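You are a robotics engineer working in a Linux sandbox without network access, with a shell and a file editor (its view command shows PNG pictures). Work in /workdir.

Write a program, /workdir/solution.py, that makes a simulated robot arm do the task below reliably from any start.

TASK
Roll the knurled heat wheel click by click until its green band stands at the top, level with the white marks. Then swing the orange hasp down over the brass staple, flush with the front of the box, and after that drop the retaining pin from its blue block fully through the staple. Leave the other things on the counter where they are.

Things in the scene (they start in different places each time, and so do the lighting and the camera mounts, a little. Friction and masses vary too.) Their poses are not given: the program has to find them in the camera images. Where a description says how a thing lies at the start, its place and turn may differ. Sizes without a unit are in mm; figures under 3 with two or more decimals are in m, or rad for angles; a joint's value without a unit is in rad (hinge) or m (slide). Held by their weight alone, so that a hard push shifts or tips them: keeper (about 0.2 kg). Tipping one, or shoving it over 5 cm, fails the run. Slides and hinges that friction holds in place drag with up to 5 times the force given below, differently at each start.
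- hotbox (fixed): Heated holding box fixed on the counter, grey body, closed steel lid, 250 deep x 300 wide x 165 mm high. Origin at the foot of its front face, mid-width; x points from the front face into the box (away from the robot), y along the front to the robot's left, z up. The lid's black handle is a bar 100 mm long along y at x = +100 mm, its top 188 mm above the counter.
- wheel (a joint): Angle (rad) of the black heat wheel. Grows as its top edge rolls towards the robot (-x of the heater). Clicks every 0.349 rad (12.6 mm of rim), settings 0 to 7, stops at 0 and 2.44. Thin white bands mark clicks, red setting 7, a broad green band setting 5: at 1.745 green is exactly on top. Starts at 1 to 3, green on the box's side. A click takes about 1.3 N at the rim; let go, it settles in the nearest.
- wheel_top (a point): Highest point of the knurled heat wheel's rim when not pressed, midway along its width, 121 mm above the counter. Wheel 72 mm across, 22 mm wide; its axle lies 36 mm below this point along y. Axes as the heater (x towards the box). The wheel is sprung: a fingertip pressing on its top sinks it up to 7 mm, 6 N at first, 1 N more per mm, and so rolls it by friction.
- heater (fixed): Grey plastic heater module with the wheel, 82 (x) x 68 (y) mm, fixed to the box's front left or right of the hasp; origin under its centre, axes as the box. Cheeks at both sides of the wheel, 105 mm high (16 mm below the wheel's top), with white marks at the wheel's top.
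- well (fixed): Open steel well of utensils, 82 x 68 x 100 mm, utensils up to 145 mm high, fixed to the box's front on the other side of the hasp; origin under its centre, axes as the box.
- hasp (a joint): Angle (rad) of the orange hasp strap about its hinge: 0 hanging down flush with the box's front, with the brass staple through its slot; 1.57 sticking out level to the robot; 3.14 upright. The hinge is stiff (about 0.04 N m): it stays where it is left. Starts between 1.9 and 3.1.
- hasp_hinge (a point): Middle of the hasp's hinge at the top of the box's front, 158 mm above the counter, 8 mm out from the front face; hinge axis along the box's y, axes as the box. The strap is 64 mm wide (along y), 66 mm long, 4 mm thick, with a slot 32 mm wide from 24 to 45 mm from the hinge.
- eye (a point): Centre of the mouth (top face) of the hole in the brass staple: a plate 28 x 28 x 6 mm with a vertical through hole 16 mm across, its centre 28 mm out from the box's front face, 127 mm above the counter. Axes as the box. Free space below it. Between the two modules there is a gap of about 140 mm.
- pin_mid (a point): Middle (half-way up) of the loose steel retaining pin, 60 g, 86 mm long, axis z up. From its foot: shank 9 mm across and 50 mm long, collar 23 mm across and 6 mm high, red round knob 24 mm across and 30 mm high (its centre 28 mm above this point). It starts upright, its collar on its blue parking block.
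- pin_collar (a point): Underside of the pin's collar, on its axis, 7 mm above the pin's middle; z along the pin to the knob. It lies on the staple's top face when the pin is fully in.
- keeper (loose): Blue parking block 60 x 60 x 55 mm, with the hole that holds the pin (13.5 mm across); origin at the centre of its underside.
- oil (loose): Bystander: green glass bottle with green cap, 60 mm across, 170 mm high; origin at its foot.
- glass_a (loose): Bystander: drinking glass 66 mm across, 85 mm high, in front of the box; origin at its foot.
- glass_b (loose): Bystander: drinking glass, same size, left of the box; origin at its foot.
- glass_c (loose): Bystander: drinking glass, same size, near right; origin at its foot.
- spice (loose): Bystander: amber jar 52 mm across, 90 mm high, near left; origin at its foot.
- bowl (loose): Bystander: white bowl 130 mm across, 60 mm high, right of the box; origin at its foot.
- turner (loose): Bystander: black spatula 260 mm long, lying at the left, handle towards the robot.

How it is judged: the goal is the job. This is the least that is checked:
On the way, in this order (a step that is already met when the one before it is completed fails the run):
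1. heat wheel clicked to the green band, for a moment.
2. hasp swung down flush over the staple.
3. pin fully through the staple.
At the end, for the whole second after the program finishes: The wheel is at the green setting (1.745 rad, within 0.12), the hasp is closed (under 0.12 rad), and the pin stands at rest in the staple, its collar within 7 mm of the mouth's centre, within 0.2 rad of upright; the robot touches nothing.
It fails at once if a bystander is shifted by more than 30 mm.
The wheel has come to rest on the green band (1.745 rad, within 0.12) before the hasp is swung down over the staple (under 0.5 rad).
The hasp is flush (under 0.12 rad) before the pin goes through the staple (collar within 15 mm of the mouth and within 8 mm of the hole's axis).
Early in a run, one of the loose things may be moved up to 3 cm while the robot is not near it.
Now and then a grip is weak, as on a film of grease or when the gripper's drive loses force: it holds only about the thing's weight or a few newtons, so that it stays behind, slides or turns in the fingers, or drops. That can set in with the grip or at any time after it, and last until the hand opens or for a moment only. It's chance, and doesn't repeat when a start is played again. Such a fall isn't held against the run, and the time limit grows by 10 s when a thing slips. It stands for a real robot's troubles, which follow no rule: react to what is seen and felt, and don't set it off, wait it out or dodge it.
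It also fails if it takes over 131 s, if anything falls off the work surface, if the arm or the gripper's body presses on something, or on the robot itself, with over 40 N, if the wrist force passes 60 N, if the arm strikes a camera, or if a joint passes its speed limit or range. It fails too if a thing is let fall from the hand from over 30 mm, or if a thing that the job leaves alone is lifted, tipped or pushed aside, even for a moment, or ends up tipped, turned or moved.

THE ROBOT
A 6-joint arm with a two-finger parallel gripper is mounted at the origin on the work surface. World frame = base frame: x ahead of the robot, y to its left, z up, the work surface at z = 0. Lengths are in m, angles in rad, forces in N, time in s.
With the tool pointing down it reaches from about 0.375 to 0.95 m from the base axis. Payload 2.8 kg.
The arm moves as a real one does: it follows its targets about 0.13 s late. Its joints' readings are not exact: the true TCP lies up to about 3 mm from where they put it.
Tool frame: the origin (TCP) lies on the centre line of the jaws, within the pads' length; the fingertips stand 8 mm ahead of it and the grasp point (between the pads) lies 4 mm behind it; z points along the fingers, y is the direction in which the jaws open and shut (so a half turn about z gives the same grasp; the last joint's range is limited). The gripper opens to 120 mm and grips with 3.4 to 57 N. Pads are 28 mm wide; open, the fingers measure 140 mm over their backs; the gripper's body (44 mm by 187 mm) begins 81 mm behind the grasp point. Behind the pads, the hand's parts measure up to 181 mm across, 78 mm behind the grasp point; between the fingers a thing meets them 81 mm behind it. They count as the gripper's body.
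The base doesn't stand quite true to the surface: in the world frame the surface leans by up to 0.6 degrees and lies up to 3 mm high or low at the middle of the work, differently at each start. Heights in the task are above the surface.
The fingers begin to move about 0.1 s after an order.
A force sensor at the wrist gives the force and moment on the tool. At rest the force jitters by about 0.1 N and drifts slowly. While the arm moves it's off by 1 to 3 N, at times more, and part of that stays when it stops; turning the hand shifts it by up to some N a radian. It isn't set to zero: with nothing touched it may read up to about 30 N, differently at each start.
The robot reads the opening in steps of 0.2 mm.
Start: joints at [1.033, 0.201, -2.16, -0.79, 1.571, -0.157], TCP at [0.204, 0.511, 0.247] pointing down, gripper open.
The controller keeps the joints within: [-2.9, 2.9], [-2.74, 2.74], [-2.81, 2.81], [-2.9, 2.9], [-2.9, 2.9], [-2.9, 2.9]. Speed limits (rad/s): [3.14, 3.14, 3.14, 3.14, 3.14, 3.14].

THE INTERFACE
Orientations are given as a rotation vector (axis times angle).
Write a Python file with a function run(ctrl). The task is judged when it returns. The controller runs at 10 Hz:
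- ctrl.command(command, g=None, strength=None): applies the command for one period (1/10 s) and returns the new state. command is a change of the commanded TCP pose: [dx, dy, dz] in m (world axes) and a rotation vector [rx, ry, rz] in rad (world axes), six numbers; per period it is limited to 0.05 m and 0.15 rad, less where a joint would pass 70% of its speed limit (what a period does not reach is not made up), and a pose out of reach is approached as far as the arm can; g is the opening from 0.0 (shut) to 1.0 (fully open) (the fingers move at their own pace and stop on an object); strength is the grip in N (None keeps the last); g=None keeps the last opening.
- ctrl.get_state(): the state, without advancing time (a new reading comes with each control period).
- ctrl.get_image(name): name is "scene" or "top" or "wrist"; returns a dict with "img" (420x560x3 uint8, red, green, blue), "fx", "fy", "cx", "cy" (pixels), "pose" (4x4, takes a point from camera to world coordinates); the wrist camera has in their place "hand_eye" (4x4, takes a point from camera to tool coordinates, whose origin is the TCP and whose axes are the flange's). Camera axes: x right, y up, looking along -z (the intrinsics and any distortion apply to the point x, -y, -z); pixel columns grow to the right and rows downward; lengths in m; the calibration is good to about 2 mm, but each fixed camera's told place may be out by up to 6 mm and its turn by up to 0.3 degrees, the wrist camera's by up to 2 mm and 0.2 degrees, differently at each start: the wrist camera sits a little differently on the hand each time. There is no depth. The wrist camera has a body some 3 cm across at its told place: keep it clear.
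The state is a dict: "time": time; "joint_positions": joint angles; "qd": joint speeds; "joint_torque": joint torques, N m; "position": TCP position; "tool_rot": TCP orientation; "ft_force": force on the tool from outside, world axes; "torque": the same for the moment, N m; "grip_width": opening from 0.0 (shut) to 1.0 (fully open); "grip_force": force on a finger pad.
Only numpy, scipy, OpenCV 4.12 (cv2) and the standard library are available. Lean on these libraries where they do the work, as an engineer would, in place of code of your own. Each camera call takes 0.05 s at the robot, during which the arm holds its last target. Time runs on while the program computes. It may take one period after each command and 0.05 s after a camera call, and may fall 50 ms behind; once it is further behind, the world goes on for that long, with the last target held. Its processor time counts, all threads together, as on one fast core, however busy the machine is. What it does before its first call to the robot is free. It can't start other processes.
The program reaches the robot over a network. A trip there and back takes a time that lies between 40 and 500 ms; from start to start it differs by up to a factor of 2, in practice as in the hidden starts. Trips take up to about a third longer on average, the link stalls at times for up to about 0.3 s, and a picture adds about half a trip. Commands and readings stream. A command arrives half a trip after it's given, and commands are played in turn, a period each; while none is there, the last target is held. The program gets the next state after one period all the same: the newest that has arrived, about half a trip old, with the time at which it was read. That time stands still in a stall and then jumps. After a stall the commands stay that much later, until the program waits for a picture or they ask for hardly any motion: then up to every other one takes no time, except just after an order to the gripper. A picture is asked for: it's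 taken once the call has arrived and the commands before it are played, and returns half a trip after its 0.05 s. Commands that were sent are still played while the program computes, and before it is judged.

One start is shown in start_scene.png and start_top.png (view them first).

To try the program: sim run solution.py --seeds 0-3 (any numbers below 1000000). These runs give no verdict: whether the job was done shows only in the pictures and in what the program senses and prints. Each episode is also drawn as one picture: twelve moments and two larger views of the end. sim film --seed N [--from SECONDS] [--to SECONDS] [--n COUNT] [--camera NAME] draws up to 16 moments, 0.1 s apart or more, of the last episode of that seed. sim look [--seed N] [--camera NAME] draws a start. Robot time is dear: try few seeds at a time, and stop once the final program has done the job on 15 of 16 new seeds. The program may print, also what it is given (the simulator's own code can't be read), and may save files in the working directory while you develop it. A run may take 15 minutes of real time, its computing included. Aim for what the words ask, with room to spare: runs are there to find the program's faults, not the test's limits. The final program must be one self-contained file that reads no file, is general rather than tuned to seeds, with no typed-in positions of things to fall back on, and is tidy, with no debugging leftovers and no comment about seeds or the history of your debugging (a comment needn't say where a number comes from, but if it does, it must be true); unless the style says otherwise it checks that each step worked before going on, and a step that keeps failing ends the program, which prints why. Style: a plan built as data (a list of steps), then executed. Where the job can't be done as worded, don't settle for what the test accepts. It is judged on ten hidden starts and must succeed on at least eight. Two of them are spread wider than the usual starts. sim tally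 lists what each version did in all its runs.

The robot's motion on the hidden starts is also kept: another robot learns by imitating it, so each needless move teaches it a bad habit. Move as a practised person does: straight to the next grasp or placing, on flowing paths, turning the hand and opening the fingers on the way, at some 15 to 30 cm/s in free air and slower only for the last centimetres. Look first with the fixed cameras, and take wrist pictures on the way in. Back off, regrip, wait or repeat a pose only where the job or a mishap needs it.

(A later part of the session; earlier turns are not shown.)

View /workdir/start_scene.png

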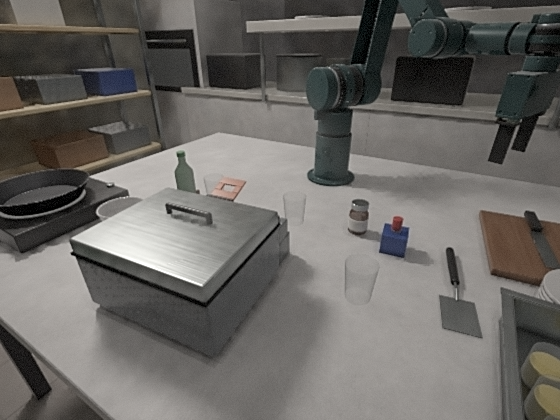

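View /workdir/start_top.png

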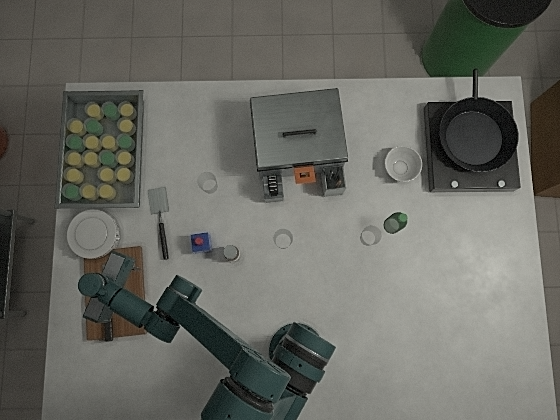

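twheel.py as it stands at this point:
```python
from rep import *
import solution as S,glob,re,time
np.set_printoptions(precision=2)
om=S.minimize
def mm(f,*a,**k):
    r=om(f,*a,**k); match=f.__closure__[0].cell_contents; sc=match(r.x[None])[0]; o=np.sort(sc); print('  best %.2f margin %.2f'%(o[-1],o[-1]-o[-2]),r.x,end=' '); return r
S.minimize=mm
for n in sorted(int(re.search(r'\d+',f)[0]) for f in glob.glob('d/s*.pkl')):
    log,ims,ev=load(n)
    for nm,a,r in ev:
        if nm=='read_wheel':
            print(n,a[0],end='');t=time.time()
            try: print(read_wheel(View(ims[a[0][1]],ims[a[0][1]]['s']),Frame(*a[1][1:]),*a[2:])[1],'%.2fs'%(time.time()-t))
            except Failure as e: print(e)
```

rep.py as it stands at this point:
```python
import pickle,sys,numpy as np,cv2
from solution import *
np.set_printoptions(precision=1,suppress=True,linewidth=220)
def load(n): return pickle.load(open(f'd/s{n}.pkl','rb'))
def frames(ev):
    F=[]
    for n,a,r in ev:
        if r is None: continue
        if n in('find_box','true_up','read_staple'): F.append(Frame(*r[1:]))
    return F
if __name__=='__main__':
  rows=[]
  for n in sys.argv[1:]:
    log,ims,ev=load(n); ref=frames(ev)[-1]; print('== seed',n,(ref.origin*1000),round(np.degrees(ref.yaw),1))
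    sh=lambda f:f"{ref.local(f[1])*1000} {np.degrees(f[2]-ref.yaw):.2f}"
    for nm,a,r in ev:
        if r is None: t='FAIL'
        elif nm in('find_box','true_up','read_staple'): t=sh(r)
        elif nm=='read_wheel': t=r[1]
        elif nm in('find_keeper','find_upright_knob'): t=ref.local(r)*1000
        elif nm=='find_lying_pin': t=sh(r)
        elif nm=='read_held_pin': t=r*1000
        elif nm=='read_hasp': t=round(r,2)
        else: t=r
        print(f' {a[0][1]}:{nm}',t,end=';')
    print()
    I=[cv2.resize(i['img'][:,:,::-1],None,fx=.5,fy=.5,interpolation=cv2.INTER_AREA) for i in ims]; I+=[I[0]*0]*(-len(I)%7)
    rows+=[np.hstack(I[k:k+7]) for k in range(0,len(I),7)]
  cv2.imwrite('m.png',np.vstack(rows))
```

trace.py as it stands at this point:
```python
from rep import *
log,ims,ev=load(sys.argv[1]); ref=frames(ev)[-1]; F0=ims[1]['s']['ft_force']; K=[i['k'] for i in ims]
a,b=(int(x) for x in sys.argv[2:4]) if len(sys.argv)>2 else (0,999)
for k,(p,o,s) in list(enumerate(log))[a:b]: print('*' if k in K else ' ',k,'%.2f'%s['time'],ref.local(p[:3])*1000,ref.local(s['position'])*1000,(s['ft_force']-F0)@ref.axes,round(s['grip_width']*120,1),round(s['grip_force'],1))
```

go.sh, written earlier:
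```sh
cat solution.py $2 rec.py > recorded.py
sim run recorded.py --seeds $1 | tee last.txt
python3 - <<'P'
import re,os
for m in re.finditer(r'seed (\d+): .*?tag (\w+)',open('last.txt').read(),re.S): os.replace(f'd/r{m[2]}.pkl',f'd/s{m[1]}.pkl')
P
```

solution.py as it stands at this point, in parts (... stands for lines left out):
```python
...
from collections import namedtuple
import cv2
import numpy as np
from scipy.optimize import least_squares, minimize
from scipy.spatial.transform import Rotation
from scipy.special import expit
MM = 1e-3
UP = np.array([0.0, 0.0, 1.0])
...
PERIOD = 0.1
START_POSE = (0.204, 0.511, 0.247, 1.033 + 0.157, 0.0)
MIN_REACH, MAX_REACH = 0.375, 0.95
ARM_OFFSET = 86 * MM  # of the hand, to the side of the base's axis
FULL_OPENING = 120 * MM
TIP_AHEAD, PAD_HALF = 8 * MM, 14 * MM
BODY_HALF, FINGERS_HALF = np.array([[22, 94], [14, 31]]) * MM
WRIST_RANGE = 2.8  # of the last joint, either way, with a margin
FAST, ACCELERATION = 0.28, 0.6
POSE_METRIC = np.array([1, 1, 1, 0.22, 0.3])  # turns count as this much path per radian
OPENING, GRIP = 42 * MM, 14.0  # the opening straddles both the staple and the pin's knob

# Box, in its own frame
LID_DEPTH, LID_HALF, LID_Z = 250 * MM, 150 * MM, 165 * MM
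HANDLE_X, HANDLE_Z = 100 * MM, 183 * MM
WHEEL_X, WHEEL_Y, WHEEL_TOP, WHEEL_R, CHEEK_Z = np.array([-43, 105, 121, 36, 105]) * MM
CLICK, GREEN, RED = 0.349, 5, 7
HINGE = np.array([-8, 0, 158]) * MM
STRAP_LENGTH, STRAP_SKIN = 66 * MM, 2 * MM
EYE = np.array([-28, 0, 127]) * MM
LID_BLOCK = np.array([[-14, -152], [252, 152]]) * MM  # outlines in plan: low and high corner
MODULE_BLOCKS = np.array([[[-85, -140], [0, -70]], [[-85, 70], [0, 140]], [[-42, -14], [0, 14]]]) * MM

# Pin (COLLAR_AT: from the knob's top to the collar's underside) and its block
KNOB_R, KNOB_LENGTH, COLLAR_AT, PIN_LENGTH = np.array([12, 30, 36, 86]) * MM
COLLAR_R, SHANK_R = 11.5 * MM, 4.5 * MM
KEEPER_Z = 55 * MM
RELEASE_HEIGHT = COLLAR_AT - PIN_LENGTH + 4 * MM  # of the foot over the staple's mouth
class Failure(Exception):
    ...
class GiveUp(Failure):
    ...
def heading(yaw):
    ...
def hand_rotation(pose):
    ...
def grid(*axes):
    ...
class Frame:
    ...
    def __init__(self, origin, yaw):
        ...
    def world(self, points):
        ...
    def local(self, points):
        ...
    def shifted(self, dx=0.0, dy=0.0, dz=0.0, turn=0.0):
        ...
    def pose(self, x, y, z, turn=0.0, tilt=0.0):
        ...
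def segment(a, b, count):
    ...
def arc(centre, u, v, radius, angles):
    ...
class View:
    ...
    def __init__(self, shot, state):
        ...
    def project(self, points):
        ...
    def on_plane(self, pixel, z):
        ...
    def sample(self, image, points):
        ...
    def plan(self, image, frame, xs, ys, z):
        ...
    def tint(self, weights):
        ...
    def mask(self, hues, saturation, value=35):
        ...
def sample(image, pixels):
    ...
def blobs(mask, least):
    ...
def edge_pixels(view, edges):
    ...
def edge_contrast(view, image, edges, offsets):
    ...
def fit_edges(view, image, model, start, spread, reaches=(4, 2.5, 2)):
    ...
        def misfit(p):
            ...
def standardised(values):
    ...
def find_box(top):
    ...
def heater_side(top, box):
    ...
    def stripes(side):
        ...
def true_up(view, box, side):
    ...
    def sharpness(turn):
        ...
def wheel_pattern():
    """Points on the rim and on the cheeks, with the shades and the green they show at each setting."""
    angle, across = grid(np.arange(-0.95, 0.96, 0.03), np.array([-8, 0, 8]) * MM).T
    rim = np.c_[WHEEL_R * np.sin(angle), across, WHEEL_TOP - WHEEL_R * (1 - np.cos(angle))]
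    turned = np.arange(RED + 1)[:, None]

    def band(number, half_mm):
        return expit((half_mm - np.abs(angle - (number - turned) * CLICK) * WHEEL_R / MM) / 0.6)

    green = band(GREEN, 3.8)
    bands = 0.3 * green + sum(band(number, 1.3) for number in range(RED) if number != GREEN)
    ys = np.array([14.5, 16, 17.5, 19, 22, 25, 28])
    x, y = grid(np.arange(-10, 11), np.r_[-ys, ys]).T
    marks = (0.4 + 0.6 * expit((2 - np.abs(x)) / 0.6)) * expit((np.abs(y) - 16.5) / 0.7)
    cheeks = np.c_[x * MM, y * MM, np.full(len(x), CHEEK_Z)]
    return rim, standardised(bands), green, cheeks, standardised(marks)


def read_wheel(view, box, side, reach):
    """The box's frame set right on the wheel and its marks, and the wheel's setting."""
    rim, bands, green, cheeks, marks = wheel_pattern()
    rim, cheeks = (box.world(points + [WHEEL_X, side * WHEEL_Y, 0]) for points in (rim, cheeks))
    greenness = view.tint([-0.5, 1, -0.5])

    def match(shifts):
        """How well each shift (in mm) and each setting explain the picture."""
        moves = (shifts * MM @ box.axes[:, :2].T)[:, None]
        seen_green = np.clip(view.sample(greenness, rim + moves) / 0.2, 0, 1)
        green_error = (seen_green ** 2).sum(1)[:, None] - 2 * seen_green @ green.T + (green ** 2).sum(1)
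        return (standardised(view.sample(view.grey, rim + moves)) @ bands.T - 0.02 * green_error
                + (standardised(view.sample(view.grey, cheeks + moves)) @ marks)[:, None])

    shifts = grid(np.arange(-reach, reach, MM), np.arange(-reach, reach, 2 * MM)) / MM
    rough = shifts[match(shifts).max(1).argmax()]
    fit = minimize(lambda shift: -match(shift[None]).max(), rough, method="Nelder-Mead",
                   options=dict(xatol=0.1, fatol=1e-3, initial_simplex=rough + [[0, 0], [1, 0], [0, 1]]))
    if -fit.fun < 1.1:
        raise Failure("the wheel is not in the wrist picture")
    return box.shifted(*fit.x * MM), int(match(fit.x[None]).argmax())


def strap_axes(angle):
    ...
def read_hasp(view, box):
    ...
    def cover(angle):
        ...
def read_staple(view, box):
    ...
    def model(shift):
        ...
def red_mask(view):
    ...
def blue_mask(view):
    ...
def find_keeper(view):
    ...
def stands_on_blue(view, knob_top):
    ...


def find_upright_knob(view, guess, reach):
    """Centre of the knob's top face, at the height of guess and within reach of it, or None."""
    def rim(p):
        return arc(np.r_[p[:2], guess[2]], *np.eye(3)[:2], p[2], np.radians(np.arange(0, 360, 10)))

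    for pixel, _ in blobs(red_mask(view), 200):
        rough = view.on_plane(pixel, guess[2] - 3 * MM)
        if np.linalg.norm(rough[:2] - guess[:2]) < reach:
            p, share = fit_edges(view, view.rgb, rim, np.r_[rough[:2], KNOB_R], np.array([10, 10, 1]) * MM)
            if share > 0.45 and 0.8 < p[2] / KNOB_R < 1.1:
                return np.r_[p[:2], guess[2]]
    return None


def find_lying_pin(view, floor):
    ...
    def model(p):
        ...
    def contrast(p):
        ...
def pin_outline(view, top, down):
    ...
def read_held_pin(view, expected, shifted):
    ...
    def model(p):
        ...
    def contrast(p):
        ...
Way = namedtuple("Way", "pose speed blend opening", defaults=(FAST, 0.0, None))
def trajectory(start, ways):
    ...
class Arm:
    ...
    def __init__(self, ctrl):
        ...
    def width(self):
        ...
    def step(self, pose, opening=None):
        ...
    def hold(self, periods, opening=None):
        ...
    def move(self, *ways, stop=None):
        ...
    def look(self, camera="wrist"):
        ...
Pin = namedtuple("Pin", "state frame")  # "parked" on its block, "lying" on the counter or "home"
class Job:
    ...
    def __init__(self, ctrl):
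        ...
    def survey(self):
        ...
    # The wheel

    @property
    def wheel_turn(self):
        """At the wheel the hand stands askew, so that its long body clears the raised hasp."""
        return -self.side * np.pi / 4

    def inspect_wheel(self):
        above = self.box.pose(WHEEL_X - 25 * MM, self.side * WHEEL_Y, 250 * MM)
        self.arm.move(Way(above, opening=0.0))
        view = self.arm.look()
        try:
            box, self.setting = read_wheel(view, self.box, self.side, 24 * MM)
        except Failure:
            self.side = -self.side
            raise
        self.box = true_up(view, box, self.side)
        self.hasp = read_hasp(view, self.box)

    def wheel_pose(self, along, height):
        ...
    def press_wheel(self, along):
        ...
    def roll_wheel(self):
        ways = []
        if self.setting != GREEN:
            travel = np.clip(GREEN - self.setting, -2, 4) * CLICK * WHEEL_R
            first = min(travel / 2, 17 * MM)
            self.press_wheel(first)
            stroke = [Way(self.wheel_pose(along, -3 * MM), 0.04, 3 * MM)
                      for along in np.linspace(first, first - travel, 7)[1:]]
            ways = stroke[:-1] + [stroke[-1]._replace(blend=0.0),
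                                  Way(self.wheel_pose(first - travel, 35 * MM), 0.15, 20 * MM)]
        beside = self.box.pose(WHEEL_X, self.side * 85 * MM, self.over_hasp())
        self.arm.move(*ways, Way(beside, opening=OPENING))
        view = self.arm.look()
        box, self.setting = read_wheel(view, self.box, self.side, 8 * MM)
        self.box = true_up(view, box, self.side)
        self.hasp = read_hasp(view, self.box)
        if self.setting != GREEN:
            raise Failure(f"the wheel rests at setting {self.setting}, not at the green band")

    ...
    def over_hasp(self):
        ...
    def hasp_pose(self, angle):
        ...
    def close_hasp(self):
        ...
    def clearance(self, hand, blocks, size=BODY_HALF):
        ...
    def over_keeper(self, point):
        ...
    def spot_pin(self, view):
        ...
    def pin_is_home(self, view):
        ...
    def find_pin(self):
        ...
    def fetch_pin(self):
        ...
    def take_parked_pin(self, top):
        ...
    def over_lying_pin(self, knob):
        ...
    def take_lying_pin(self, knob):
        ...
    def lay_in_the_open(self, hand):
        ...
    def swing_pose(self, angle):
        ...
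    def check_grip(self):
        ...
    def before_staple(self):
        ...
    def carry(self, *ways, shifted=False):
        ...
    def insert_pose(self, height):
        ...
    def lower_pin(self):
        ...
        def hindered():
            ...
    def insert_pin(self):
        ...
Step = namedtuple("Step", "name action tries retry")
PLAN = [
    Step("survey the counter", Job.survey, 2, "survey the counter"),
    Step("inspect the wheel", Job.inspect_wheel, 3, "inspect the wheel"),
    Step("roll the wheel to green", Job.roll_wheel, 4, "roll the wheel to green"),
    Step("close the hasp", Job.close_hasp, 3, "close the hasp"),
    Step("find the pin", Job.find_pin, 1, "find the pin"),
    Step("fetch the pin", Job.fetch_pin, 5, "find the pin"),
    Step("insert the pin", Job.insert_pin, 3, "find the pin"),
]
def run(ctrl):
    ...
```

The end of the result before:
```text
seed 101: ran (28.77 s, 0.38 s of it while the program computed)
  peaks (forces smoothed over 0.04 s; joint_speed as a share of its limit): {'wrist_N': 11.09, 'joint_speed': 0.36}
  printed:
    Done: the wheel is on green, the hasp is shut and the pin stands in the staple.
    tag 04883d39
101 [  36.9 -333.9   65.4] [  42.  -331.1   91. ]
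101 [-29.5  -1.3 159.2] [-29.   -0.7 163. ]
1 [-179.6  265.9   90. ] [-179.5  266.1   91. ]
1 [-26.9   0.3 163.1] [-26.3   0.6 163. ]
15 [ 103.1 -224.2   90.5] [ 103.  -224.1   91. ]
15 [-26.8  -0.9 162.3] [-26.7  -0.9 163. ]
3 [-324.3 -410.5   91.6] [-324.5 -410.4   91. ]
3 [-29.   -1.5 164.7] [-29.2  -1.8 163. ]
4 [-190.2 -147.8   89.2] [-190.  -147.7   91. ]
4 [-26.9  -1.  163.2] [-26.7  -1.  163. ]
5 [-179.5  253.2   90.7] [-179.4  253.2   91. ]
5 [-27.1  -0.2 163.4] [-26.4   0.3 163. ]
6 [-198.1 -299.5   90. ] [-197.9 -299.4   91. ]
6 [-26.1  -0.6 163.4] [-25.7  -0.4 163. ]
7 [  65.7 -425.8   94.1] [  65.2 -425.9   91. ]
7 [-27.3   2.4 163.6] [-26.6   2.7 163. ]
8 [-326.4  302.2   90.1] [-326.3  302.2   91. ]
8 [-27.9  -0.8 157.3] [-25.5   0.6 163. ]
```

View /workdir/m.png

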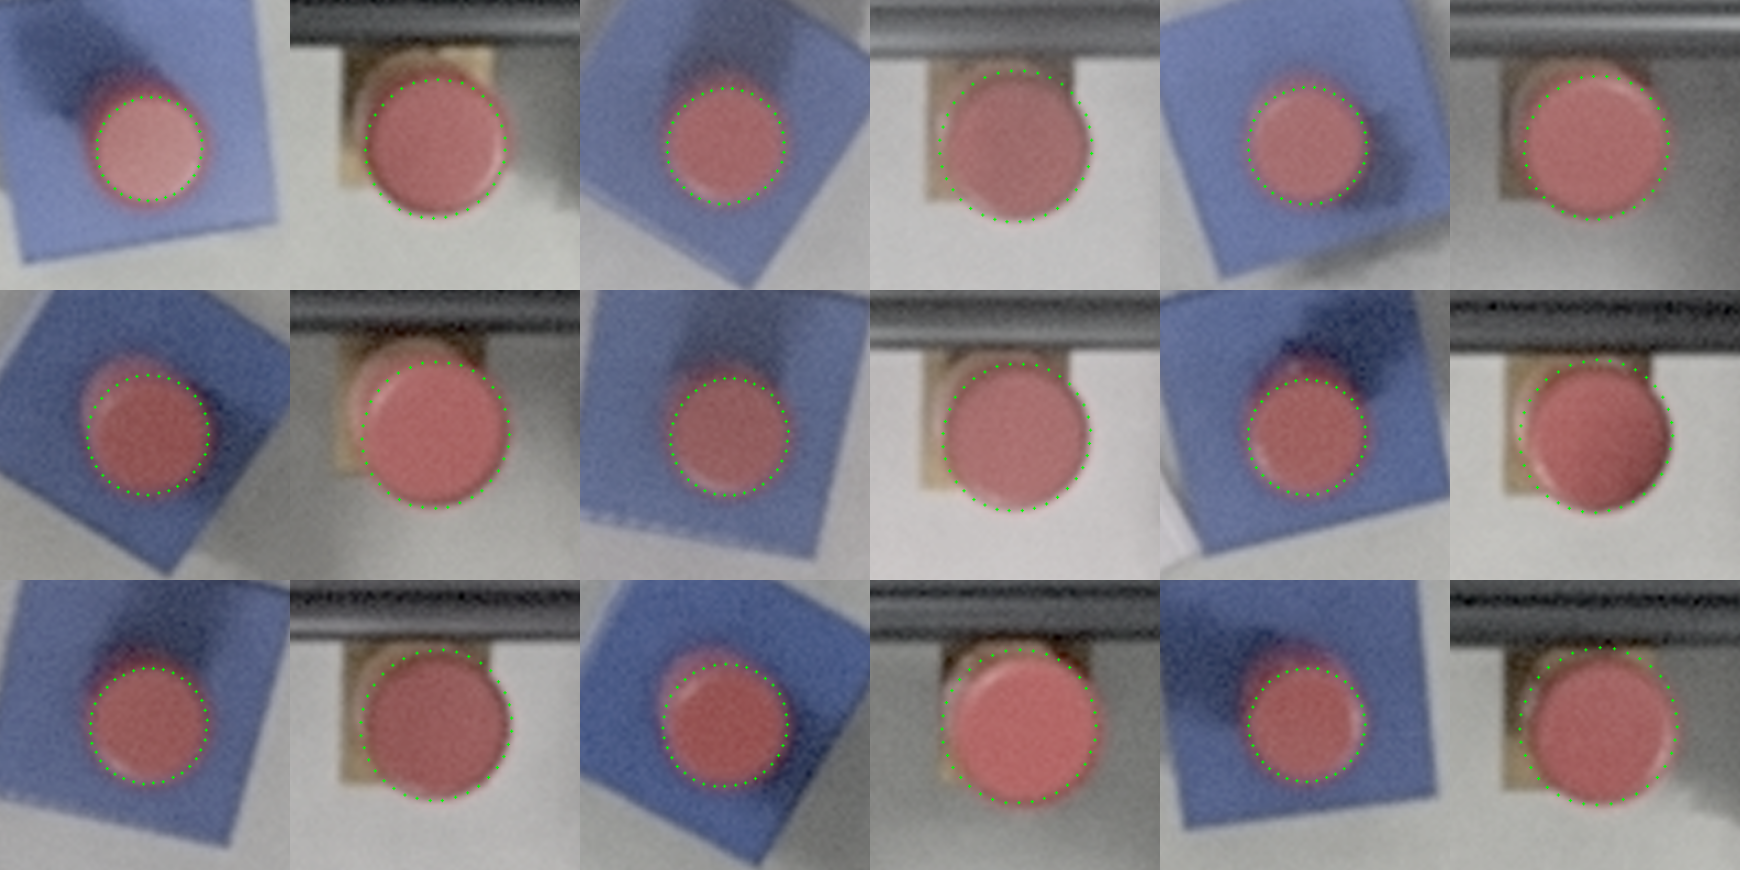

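```bash
cd /workdir; sed -i 's/blobs(red_mask(view), 200)/blobs(red_mask(view), 120)/; s|0.8 < p\[2\] / KNOB_R < 1.1:|0.8 < p[2] / KNOB_R < 1.18:|' solution.py; md5sum solution.py; sim run solution.py --seeds 200-207 | grep -v "drawn\|printed"
```

```text
e2d51d01e7eb2cf00cbbefd836e02db1  solution.py
seed 200: ran (30.39 s, 0.78 s of it while the program computed)
  peaks (forces smoothed over 0.04 s; joint_speed as a share of its limit): {'wrist_N': 11.54, 'joint_speed': 0.37}
    Done: the wheel is on green, the hasp is shut and the pin stands in the staple.
seed 201: ran (28.22 s, 0.7 s of it while the program computed)
  peaks (forces smoothed over 0.04 s; joint_speed as a share of its limit): {'wrist_N': 11.03, 'joint_speed': 0.37}
    Done: the wheel is on green, the hasp is shut and the pin stands in the staple.
seed 202: ran (29.25 s, 0.68 s of it while the program computed)
  peaks (forces smoothed over 0.04 s; joint_speed as a share of its limit): {'wrist_N': 11.38, 'joint_speed': 0.36}
    Done: the wheel is on green, the hasp is shut and the pin stands in the staple.
seed 203: ran (28.32 s, 0.68 s of it while the program computed)
  peaks (forces smoothed over 0.04 s; joint_speed as a share of its limit): {'wrist_N': 9.66, 'joint_speed': 0.36}
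    Done: the wheel is on green, the hasp is shut and the pin stands in the staple.
seed 204: ran (28.7 s, 0.43 s of it while the program computed)
  peaks (forces smoothed over 0.04 s; joint_speed as a share of its limit): {'wrist_N': 9.86, 'joint_speed': 0.37}
    Done: the wheel is on green, the hasp is shut and the pin stands in the staple.
seed 205: ran (29.32 s, 0.35 s of it while the program computed)
  peaks (forces smoothed over 0.04 s; joint_speed as a share of its limit): {'wrist_N': 11.58, 'joint_speed': 0.36}
    Done: the wheel is on green, the hasp is shut and the pin stands in the staple.
seed 206: ran (29.06 s, 0.48 s of it while the program computed)
  peaks (forces smoothed over 0.04 s; joint_speed as a share of its limit): {'wrist_N': 10.74, 'joint_speed': 0.38}
    Done: the wheel is on green, the hasp is shut and the pin stands in the staple.
seed 207: ran (29.78 s, 0.68 s of it while the program computed)
  peaks (forces smoothed over 0.04 s; joint_speed as a share of its limit): {'wrist_N': 16.45, 'joint_speed': 0.37}
    Done: the wheel is on green, the hasp is shut and the pin stands in the staple.
8 run
```

```bash
cd /workdir; sim run solution.py --seeds 208-215 | grep -v "drawn\|printed"; python3 - <<'E'
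import cv2,glob,numpy as np,os
F=[max(glob.glob(f'pics/film_*_{s}.png'),key=os.path.getmtime) for s in range(200,216)]
I=[cv2.imread(f) for f in F]
W=[i[675+120:675+290,180:520] for i in I]
cv2.imwrite('m.png',cv2.resize(np.vstack([np.hstack(W[k:k+4]) for k in range(0,16,4)]),None,fx=1.4,fy=1.4,interpolation=cv2.INTER_CUBIC))
T=[i[675+60:675+330,700:1120] for i in I]
cv2.imwrite('m2.png',np.vstack([np.hstack(T[k:k+4]) for k in range(0,16,4)]))
E
```

View /workdir/m.png

View /workdir/m2.png

```text
seed 208: ran (29.99 s, 0.71 s of it while the program computed)
  peaks (forces smoothed over 0.04 s; joint_speed as a share of its limit): {'wrist_N': 10.5, 'joint_speed': 0.37}
    Done: the wheel is on green, the hasp is shut and the pin stands in the staple.
seed 209: ran (29.05 s, 0.72 s of it while the program computed)
  peaks (forces smoothed over 0.04 s; joint_speed as a share of its limit): {'wrist_N': 10.02, 'joint_speed': 0.38}
    Done: the wheel is on green, the hasp is shut and the pin stands in the staple.
seed 210: ran (28.54 s, 0.51 s of it while the program computed)
  peaks (forces smoothed over 0.04 s; joint_speed as a share of its limit): {'wrist_N': 9.94, 'joint_speed': 0.38}
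    Done: the wheel is on green, the hasp is shut and the pin stands in the staple.
seed 211: ran (30.98 s, 0.82 s of it while the program computed)
  peaks (forces smoothed over 0.04 s; joint_speed as a share of its limit): {'wrist_N': 10.13, 'joint_speed': 0.35}
    Done: the wheel is on green, the hasp is shut and the pin stands in the staple.
seed 212: ran (28.71 s, 0.42 s of it while the program computed)
  peaks (forces smoothed over 0.04 s; joint_speed as a share of its limit): {'wrist_N': 13.6, 'joint_speed': 0.37}
    Done: the wheel is on green, the hasp is shut and the pin stands in the staple.
seed 213: ran (28.38 s, 0.75 s of it while the program computed)
  peaks (forces smoothed over 0.04 s; joint_speed as a share of its limit): {'wrist_N': 10.44, 'joint_speed': 0.35}
    Done: the wheel is on green, the hasp is shut and the pin stands in the staple.
seed 214: ran (28.82 s, 0.76 s of it while the program computed)
  peaks (forces smoothed over 0.04 s; joint_speed as a share of its limit): {'wrist_N': 11.03, 'joint_speed': 0.38}
    Done: the wheel is on green, the hasp is shut and the pin stands in the staple.
seed 215: ran (27.17 s, 0.6 s of it while the program computed)
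  peaks (forces smoothed over 0.04 s; joint_speed as a share of its limit): {'wrist_N': 10.52, 'joint_speed': 0.37}
    Done: the wheel is on green, the hasp is shut and the pin stands in the staple.
8 run
```

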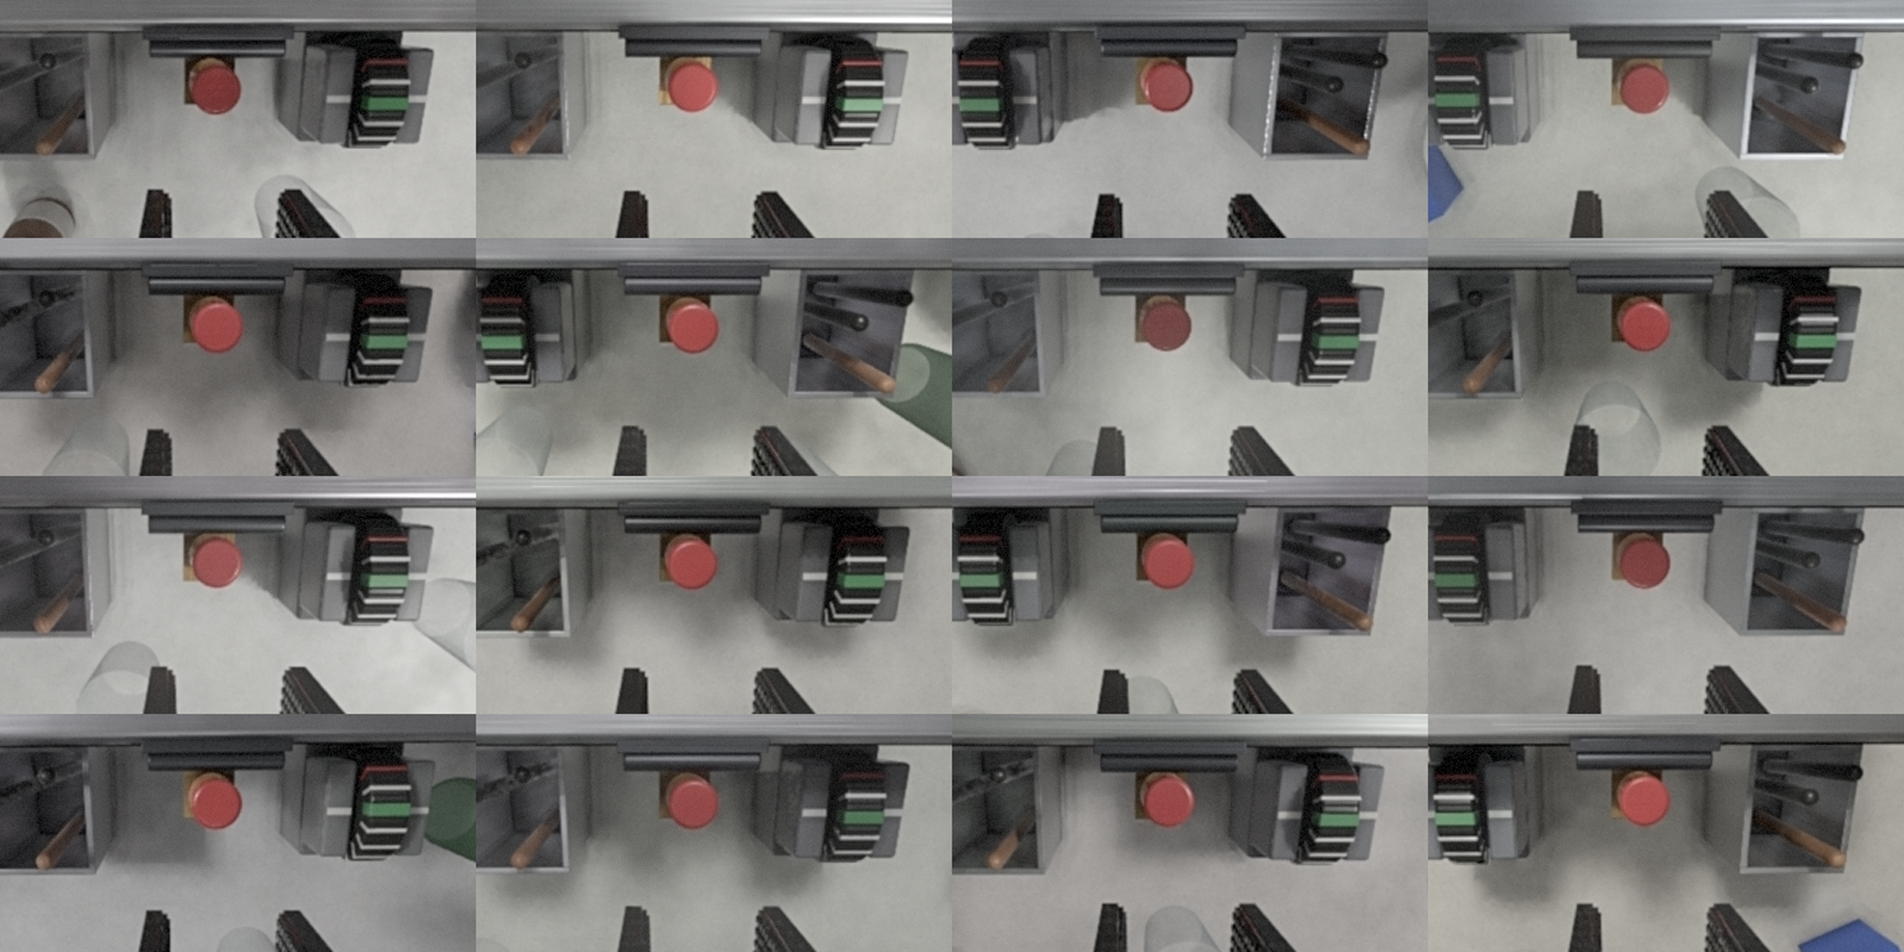

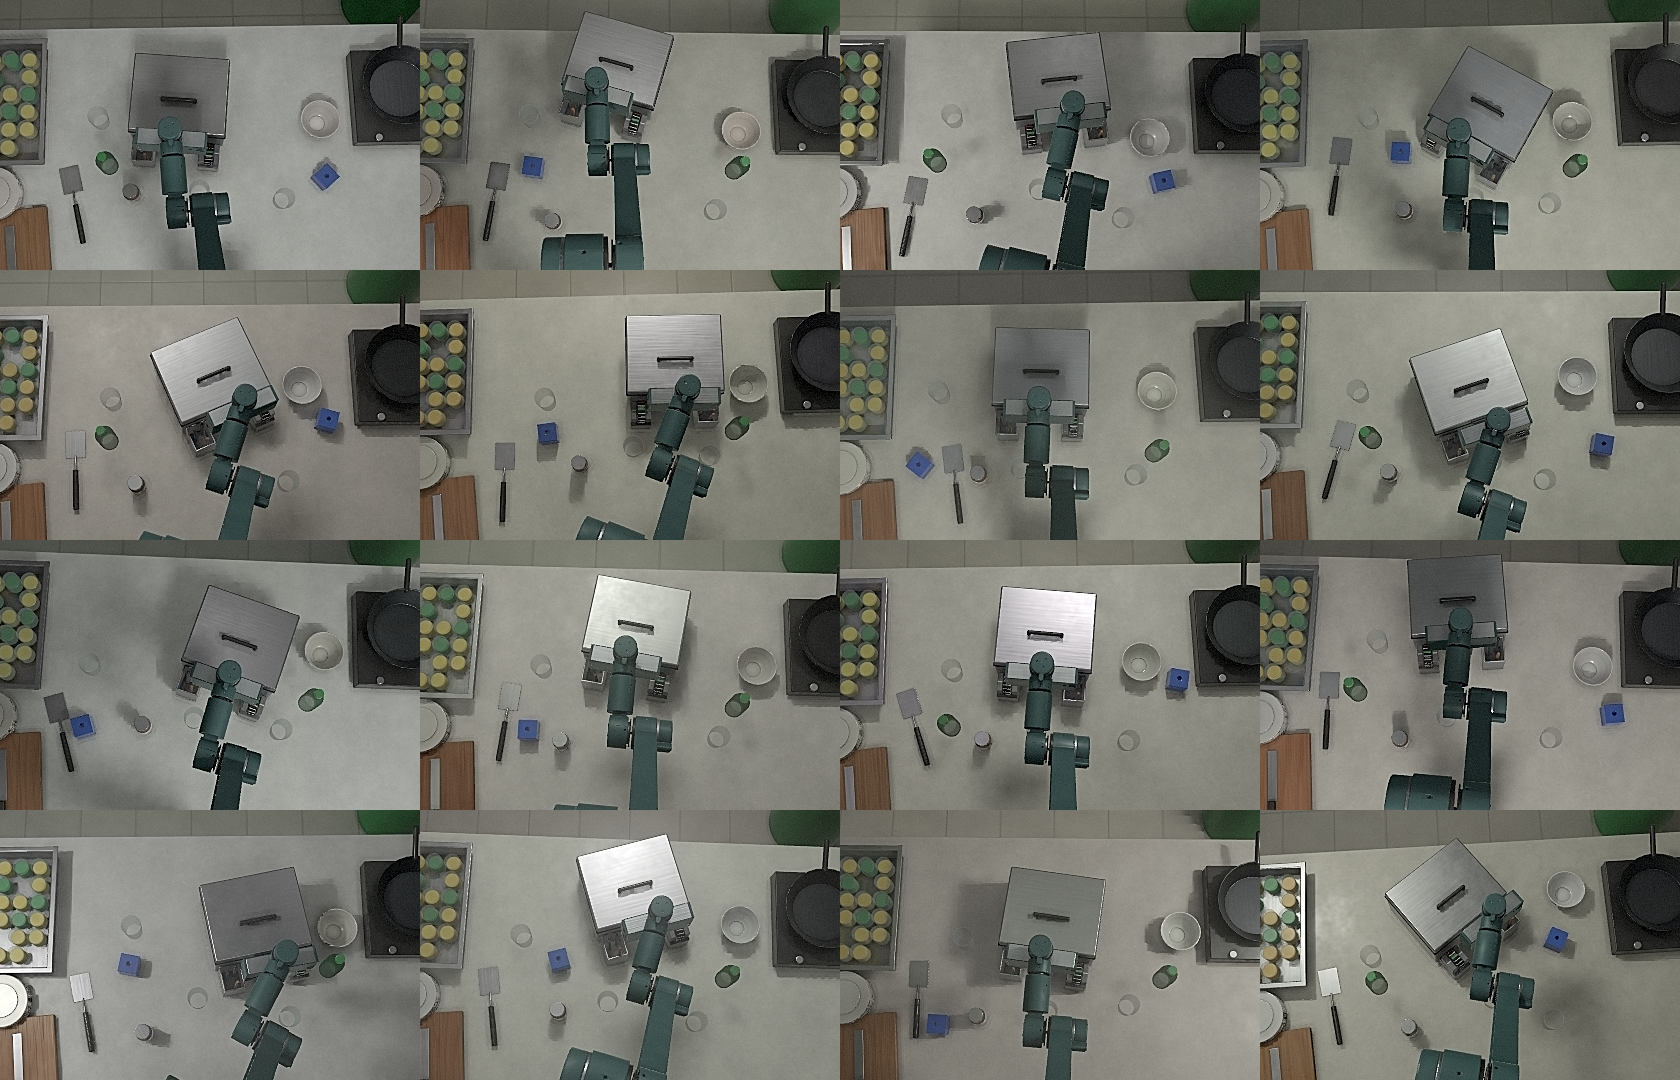

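```bash
cd /workdir; python3 - <<'E'
import cv2,glob,numpy as np,os
out=[]
for s in range(200,216):
    im=cv2.imread(max(glob.glob(f'pics/film_*_{s}.png'),key=os.path.getmtime))[675:1125,:600].astype(np.float32)
    g=im[...,1]-(im[...,0]+im[...,2])/2; g[:150]=0; g[230:]=0; g[:,490:]=0
    m=(g>0.6*g.max()).astype(np.uint8); n,l,st,c=cv2.connectedComponentsWithStats(m); k=1+st[1:,4].argmax(); cx,cy=c[k]
    sgn=1 if cx<320 else -1
    x=int(cx+sgn*33); prof=im[int(cy)-14:int(cy)+15,x-3:x+4].mean((1,2)); w=np.clip(prof-(prof.max()+np.median(prof))/2,0,None)
    my=int(cy)-14+(w*np.arange(29)).sum()/w.sum(); print(s,round(cx),round(cy,1),round(my,1),round(cy-my,1))
    out.append(cv2.resize(im[int(cy)-45:int(cy)+45,int(cx)-50:int(cx)+50],None,fx=4,fy=4,interpolation=cv2.INTER_CUBIC))
cv2.imwrite('m.png',np.hstack([out[i] for i in (8,12,13,14)]))
E
```

View /workdir/m.png

```text
200 456 193.5 190.4 3.0
201 455 194.5 191.3 3.2
202 199 194.5 191.2 3.3
203 200 191.3 191.6 -0.3
204 456 193.8 190.6 3.3
205 198 194.4 193.6 0.8
206 456 194.0 190.5 3.4
207 456 193.5 189.9 3.5
208 456 194.5 191.4 3.1
209 456 194.7 191.3 3.3
210 200 194.4 190.7 3.7
211 199 194.2 191.0 3.3
212 456 187.8 189.0 -1.2
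213 456 193.5 190.0 3.5
214 456 195.5 191.7 3.8
215 199 194.5 191.1 3.4
[ WARN:0@0.905] global loadsave.cpp:1063 imwrite_ Unsupported depth image for selected encoder is fallbacked to CV_8U.
```

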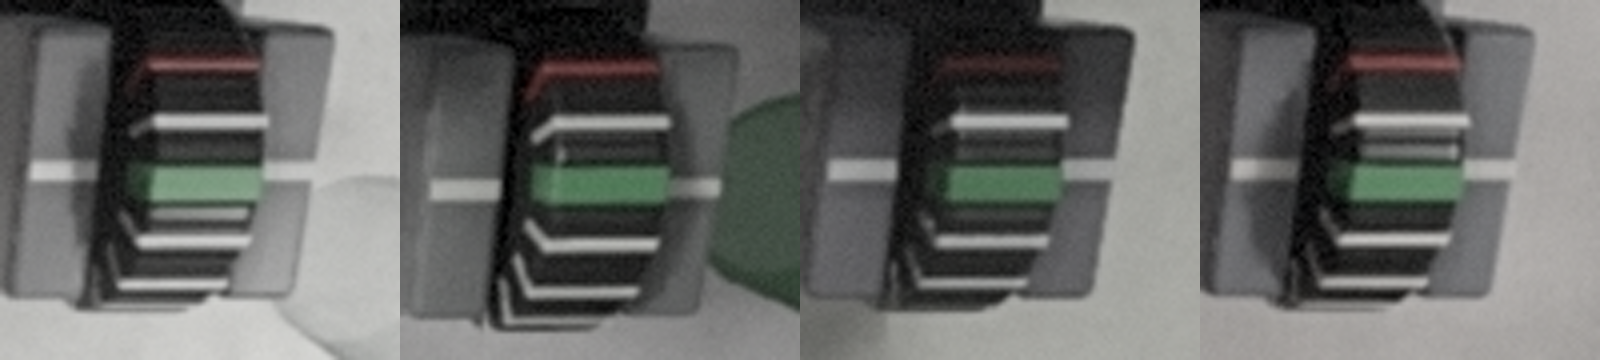

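```bash
cd /workdir; python3 - <<'E'
s=open('solution.py').read()
def rep(a,b):
    global s
    assert s.count(a)==1,a
    s=s.replace(a,b)
rep("    turned = np.arange(RED + 1)[:, None]\n","    turned = SETTINGS[:, None]\n")
rep("CLICK, GREEN, RED = 0.349, 5, 7\n","CLICK, GREEN, RED = 0.349, 5, 7\nSETTINGS = np.arange(0, RED + 0.01, 0.04)  # in clicks: a stiff wheel can rest between two\n")
rep("int(match(fit.x[None]).argmax())","SETTINGS[match(fit.x[None]).argmax()]")
rep("        if self.setting != GREEN:\n            travel","        if not self.on_green:\n            travel")
rep("""        if self.setting != GREEN:
            raise Failure(f"the wheel rests at setting {self.setting}, not""","""        if not self.on_green:
            raise Failure(f"the wheel rests at setting {self.setting:.2f}, not""")
rep("    def inspect_wheel(self):","""    @property
    def on_green(self):
        return abs(self.setting - GREEN) * CLICK < 0.06

    def inspect_wheel(self):""")
open('solution.py','w').write(s)
E
sed -i "s/t=r\[1\]/t=round(float(r[1]),2)/" rep.py; python3 twheel.py | cut -c1-90; bash go.sh 212 | head -7;  bash go.sh 203 | head -7; python3 rep.py 212 203; python3 trace.py 212 58 135 | awk '$1!="" && $0~/\[/' | awk '{print}' | cut -c1-110
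```

```text
1 ('V', 1)  best 1.82 margin 0.05 [  5.85 -11.28] 2.8000000000000003 0.37s
1 ('V', 2)  best 1.76 margin 0.02 [-2.36  0.13] 4.96 0.03s
2 ('V', 1)  best 1.83 margin 0.04 [-8.4  -5.23] 0.88 0.14s
2 ('V', 2)  best 1.62 margin 0.03 [-1.98  0.32] 4.96 0.04s
3 ('V', 1)  best 1.77 margin 0.04 [-4.83  1.44] 2.04 0.15s
3 ('V', 2)  best 1.60 margin 0.03 [0.85 0.14] 5.0 0.04s
4 ('V', 1)  best 1.69 margin 0.04 [ 0.37 -3.52] 3.08 0.15s
4 ('V', 2)  best 1.77 margin 0.02 [ 1.53 -0.17] 4.96 0.04s
5 ('V', 1)  best 1.57 margin 0.04 [-0.18 -1.5 ] 3.08 0.14s
5 ('V', 2)  best 1.70 margin 0.03 [0.84 0.58] 4.96 0.04s
6 ('V', 1)  best 1.81 margin 0.04 [-3.34 -2.61] 1.8 0.32s
6 ('V', 2)  best 1.64 margin 0.03 [-1.56  0.27] 4.92 0.03s
7 ('V', 1)  best 1.64 margin 0.03 [-2.76  6.29] 2.92 0.15s
7 ('V', 2)  best 1.67 margin 0.02 [-0.46  0.27] 4.84 0.04s
8 ('V', 1)  best 1.49 margin 0.03 [0.33 4.93] 3.08 0.13s
8 ('V', 2)  best 1.59 margin 0.02 [ 1.06 -0.03] 5.0 0.03s
15 ('V', 1)  best 1.81 margin 0.05 [11.62  5.66] 3.12 0.10s
15 ('V', 2)  best 1.80 margin 0.03 [1.1  0.31] 4.96 0.02s
101 ('V', 1)  best 1.78 margin 0.04 [ 4.3  -1.79] 2.12 0.09s
101 ('V', 2)  best 1.67 margin 0.04 [1.44 0.  ] 5.0 0.02s
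seed 212: ran (28.67 s, 0.3 s of it while the program computed)
  peaks (forces smoothed over 0.04 s; joint_speed as a share of its limit): {'wrist_N': 10.04, 'joint_speed': 0.36}
  printed:
    Done: the wheel is on green, the hasp is shut and the pin stands in the staple.
    tag 048b446e
seed 212 drawn, picture: /workdir/pics/film_50_212.png
1 run
seed 203: ran (28.01 s, 0.31 s of it while the program computed)
  peaks (forces smoothed over 0.04 s; joint_speed as a share of its limit): {'wrist_N': 9.4, 'joint_speed': 0.36}
  printed:
    Done: the wheel is on green, the hasp is shut and the pin stands in the staple.
    tag 044481f0
seed 203 drawn, picture: /workdir/pics/film_51_203.png
1 run
== seed 212 [ 523.5 -128.7    4.5] 10.5
 0:find_box [ 3.9  3.7 -4.5] -0.50; 0:heater_side -1; 0:find_keeper [ 66.4 411.5  36.7]; 1:read_wheel 2.84; 1:true_up [-0.3 -1.9 -4.5] -0.15; 1:read_hasp 2.9; 2:read_wheel 5.0; 2:true_up [ 1.1 -1.7  0. ] 0.00; 2:read_hasp 2.9; 3:read_hasp 0.04; 3:read_staple [-1.1  0.   0. ] 0.00; 3:read_hasp 0.0; 4:find_upright_knob [ 68.9 420.6  91. ]; 5:read_held_pin [  5.   -1.2 -17.6  -6.9]; 5:read_staple [0. 0. 0.] 0.00; 6:find_upright_knob [-29.3  -1.3 163. ];
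== seed 203 [549.3   8.7   2.1] -31.1
 0:find_box [-6.6  4.7 -2.1] 1.10; 0:heater_side 1; 0:find_keeper [-141.6  189.4   39.2]; 1:read_wheel 1.96; 1:true_up [-2.3  0.1 -2.1] 0.10; 1:read_hasp 2.64; 2:read_wheel 5.0; 2:true_up [-0.9  1.1  0. ] 0.00; 2:read_hasp 2.64; 3:read_hasp 0.0; 3:read_staple [-1.3  0.3  0. ] 0.00; 3:read_hasp 0.0; 4:find_upright_knob [-133.4  183.    91. ]; 5:read_held_pin [  5.    0.1 -14.6  -1.6]; 5:read_staple [0. 0. 0.] 0.00; 6:find_upright_knob [-28.7  -0.1 163. ];
  58 6.90 [ -30.  -106.8  126. ] [ -28.5 -109.1  130.8] [-0.   0.3  0. ] 0.4 0.0
  59 7.01 [ -30.  -106.8  125.1] [ -28.1 -109.   130. ] [0.5 0.1 0.6] 0.4 0.0
  60 7.12 [ -30.  -106.8  124.5] [ -28.8 -108.4  128.6] [-1.7  1.   3.9] 0.4 2.0
  61 7.22 [ -32.5 -106.8  125.3] [ -28.9 -108.4  127.7] [-1.2  0.8  5.1] 0.4 2.4
  62 7.31 [ -36.3 -106.8  126. ] [ -28.9 -108.4  126.9] [-1.2  1.   6. ] 0.4 2.8
  63 7.39 [ -40.2 -106.7  126. ] [ -28.9 -108.4  126.2] [-1.5  1.3  6.7] 0.4 3.2
  64 7.50 [ -44.1 -106.7  126. ] [ -28.9 -108.4  125.8] [-0.9  0.3  6.9] 0.4 3.3
  65 7.56 [ -48.  -106.7  126. ] [ -29.1 -108.3  125.9] [-0.2 -0.9  7.2] 0.4 3.3
  66 7.67 [ -51.9 -106.7  126. ] [ -30.6 -107.8  125.5] [ 2.9 -5.1  7.3] 0.4 3.5
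  67 7.78 [ -55.8 -106.7  126. ] [ -34.5 -107.8  125.3] [ 1.5 -5.5  7.2] 0.4 3.6
  68 7.87 [ -57.2 -106.7  127.9] [ -38.1 -107.8  125.1] [ 0.7 -6.2  7.6] 0.4 3.7
  69 8.00 [ -57.2 -106.7  135.9] [ -42.9 -107.9  125.3] [ 2.4 -6.6  7.5] 0.4 3.6
  70 8.07 [ -57.2 -106.7  149.3] [ -45.  -107.9  125.7] [ 2.2 -6.2  7.2] 0.4 3.4
  71 8.20 [ -56.8 -106.1  162.8] [ -51.  -107.9  125.2] [-0.6 -6.6  7.3] 0.4 3.6
  72 8.32 [ -55.8 -104.6  172.8] [ -53.2 -107.7  127.9] [-1.4 -4.   5. ] 0.4 2.2
  73 8.41 [ -54.2 -102.4  182.3] [ -55.2 -103.4  131.3] [ 0.3  1.9 -1.2] 0.4 0.0
  74 8.47 [-52.3 -99.6 193.9] [ -55.7 -103.7  139.4] [-0.4 -0.7  0.6] 0.4 0.0
  75 8.62 [-50.4 -96.8 205.7] [ -57.9 -101.1  155.4] [ 0.3  1.7 -0.2] 22.5 0.0
  76 8.71 [-48.6 -94.1 216.9] [ -57.6 -101.5  165.6] [0.8 0.6 0. ] 38.8 0.0
  77 8.81 [-47.1 -91.9 226.5] [ -57.3 -100.3  175.1] [ 0.2  0.3 -1. ] 41.5 0.0
  78 8.91 [-45.8 -90.  234.2] [-55.7 -97.9 186.1] [-1.   1.2 -1.1] 41.9 0.0
  79 9.01 [-44.8 -88.6 240.3] [-53.7 -95.4 197.8] [-0.2 -0.8  0.8] 41.9 0.0
  80 9.10 [-44.1 -87.6 244.6] [-51.9 -93.1 208.1] [0.7 0.5 0.1] 41.9 0.0
  81 9.19 [-43.7 -86.9 247.2] [-50.4 -91.  217.1] [ 1.2  0.3 -1.1] 41.9 0.0
  82 9.31 [-43.6 -86.7 248.1] [-48.8 -88.8 226.6] [-0.4 -0.7  0.2] 41.9 0.0
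  83 9.39 [-43.6 -86.7 248.1] [-47.9 -87.5 231.9] [-0.2  0.1  0.7] 41.9 0.0
  84 9.51 [-43.6 -86.7 248.1] [-47.  -86.2 237.4] [-0.6 -0.3  0.9] 41.9 0.0
  85 9.62 [-43.6 -86.7 248.1] [-46.5 -85.5 240.4] [0.5 0.5 0.1] 41.9 0.0
* 86 10.13 [-42.  -84.3 248.1] [-43.4 -87.  247.2] [-0.4  0.2  0.1] 41.9 0.0
  87 10.24 [-37.2 -77.1 248.1] [-43.4 -87.1 247.4] [ 0.2 -0.2  0.1] 41.9 0.0
  88 10.37 [-29.3 -65.  248.1] [-43.3 -87.1 247.5] [-0.   0.2 -0.1] 41.9 0.0
  89 10.46 [-18.3 -48.1 248.1] [-42.9 -86.7 247.5] [-0.5 -0.2  0.5] 41.9 0.0
  90 10.56 [ -7.1 -31.  248.1] [-41.  -83.9 247.6] [-0.2 -1.1  0.1] 41.9 0.0
  91 10.66 [  1.9 -17.3 248.1] [-36.1 -76.7 247.7] [-0.4 -0.6 -0.3] 41.9 0.0
  92 10.77 [  8.5  -7.2 246.4] [-27.5 -63.2 247.7] [-1.  -0.8 -0.4] 41.9 0.0
  93 10.85 [ 11.8  -2.2 238.5] [-18.5 -50.2 248.8] [-0.2 -1.2 -0.1] 41.9 0.0
  94 10.96 [ 12.1  -1.7 227.2] [ -7.  -32.5 250.3] [ 0.5  0.4 -0.4] 41.9 0.0
  95 11.06 [ 11.9  -1.7 219.8] [  2.4 -18.9 251.9] [ 0.  -0.   0.9] 41.9 0.0
  96 11.16 [  6.7  -1.7 217.9] [  7.7  -8.3 247.2] [0.3 0.9 0.2] 41.9 0.0
  97 11.25 [ -4.2  -1.7 216.6] [ 13.   -5.  241.6] [0.7 0.4 0.7] 41.9 0.0
  98 11.32 [-16.2  -1.7 212.4] [ 15.1  -4.8 236. ] [ 0.5 -0.3  1.5] 41.9 0.0
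  99 11.46 [-26.8  -1.7 205.3] [ 11.3  -2.1 220.5] [ 0.  -0.2 -0.9] 41.9 0.0
  100 11.54 [-35.5  -1.7 196.1] [  8.6  -0.4 217.9] [0.4 0.2 1.2] 41.9 0.0
  101 11.64 [-43.8  -1.7 186.3] [ -1.9   0.5 212.4] [ 1.3 -0.6 -0.6] 41.9 1.1
  102 11.76 [-52.1  -1.7 176.7] [-13.7   0.  209.7] [ 2.3  1.2 -0.4] 41.9 1.0
  103 11.87 [-59.8  -1.7 166.5] [-24.8  -0.4 202.9] [ 3.1  0.6 -0.3] 41.9 1.0
  104 11.97 [-65.4  -1.7 156.2] [-32.6  -1.1 197.9] [2.5 1.4 1.4] 41.9 0.9
  105 12.03 [-67.3  -1.7 145.5] [-38.2  -1.6 192.1] [2.3 0.1 0.7] 41.9 0.9
  106 12.15 [-63.8  -1.7 135.4] [-47.7  -1.9 180.9] [ 2.4 -0.3  1.5] 41.9 0.8
  107 12.27 [-57.   -1.7 127. ] [-56.2  -2.5 169.4] [1.6 0.5 1.8] 41.9 0.7
  108 12.37 [-48.6  -1.7 120.1] [-60.3  -2.8 159.7] [1.  0.3 3.2] 41.9 1.1
  109 12.43 [-39.9  -1.7 115.5] [-62.2  -3.  152.3] [-0.1 -0.   2.5] 41.9 1.1
  110 12.55 [-33.7  -1.7 113.4] [-60.   -3.1 140.3] [-0.  -0.5  2.9] 41.9 1.0
  111 12.65 [-30.5  -1.7 112.7] [-54.6  -3.2 131.3] [-0.1  0.7  2.9] 41.9 1.0
  112 12.76 [-28.   -1.7 112.3] [-50.2  -3.2 121.8] [-1.1  0.2  2.8] 41.9 1.0
  113 12.85 [-25.5  -1.7 111.9] [-44.3  -3.  116.4] [-1.3  0.9  2.2] 41.9 1.0
  114 12.91 [-24.   -1.7 111.7] [-40.4  -3.  114.5] [-0.7  1.1  2.5] 41.9 1.0
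  115 13.06 [-24.   -1.7 111.7] [-32.9  -2.8 112.2] [-2.1  0.8  0.3] 41.9 1.0
  116 13.16 [-26.8  -1.7 112.7] [-29.6  -2.7 111.5] [-2.8  0.  -0.3] 41.9 1.0
  117 13.22 [-35.1  -1.7 115.9] [-27.6  -2.7 111.3] [-2.5 -0.1 -1.1] 41.9 1.0
  118 13.37 [-48.7  -1.4 121.7] [-24.9  -2.6 111. ] [-2.1 -0.9 -1.2] 41.9 1.1
  119 13.47 [-63.5   1.7 134.2] [-24.6  -2.5 111.1] [-2.4 -0.8 -1.5] 41.9 1.1
  120 13.56 [-74.3   8.  151.9] [-24.5  -1.7 111.7] [ 0.4 -0.8 -0.2] 41.9 0.2
  121 13.66 [-83.1  13.5 167.4] [-32.8  -0.5 114.8] [ 0.2 -0.5 -0.5] 41.9 0.0
  122 13.76 [-90.   17.8 179.5] [-46.5  -0.2 122.2] [ 0.3 -0.2 -0.5] 41.9 0.0
  123 13.87 [-94.9  20.9 188.1] [-60.1   2.3 137. ] [-0.5 -0.  -0.8] 41.9 0.0
  124 13.94 [-97.9  22.7 193.3] [-68.2   6.1 149.7] [-0.5 -0.5 -0.2] 41.9 0.0
  125 14.06 [-98.9  23.3 195. ] [-78.4  12.  168.3] [-0.2  0.5 -0.2] 41.9 0.0
  126 14.14 [-98.9  23.3 195. ] [-84.4  15.7 179. ] [-0.1 -0.   0. ] 41.9 0.0
  127 14.24 [-98.9  23.3 195. ] [-89.8  19.1 188.5] [-0.6  0.7  0.3] 41.9 0.0
  128 14.33 [-98.9  23.3 195. ] [-93.   21.1 194.1] [-0.6 -0.1  1.1] 41.9 0.0
* 129 14.93 [-97.9  26.  195. ] [-98.3  23.  194.6] [-0.   0.3  0.3] 41.9 0.0
  130 15.04 [-95.   34.  194.9] [-98.3  23.1 194.6] [0.2 0.2 0.2] 41.9 0.0
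  131 15.14 [-90.2  47.4 194.8] [-98.3  23.1 194.6] [0.1 0.2 0. ] 41.9 0.0
  132 15.25 [-83.4  66.1 194.7] [-98.6  23.1 194.5] [-0.8 -0.6  0.1] 41.9 0.0
  133 15.34 [-74.8  90.  194.5] [-96.9  27.9 194.5] [-0.3 -0.5 -0.3] 41.9 0.0
  134 15.43 [-65.6 115.5 194.3] [-93.4  37.1 194.4] [ 0.2 -0.4 -0.1] 41.9 0.0
```

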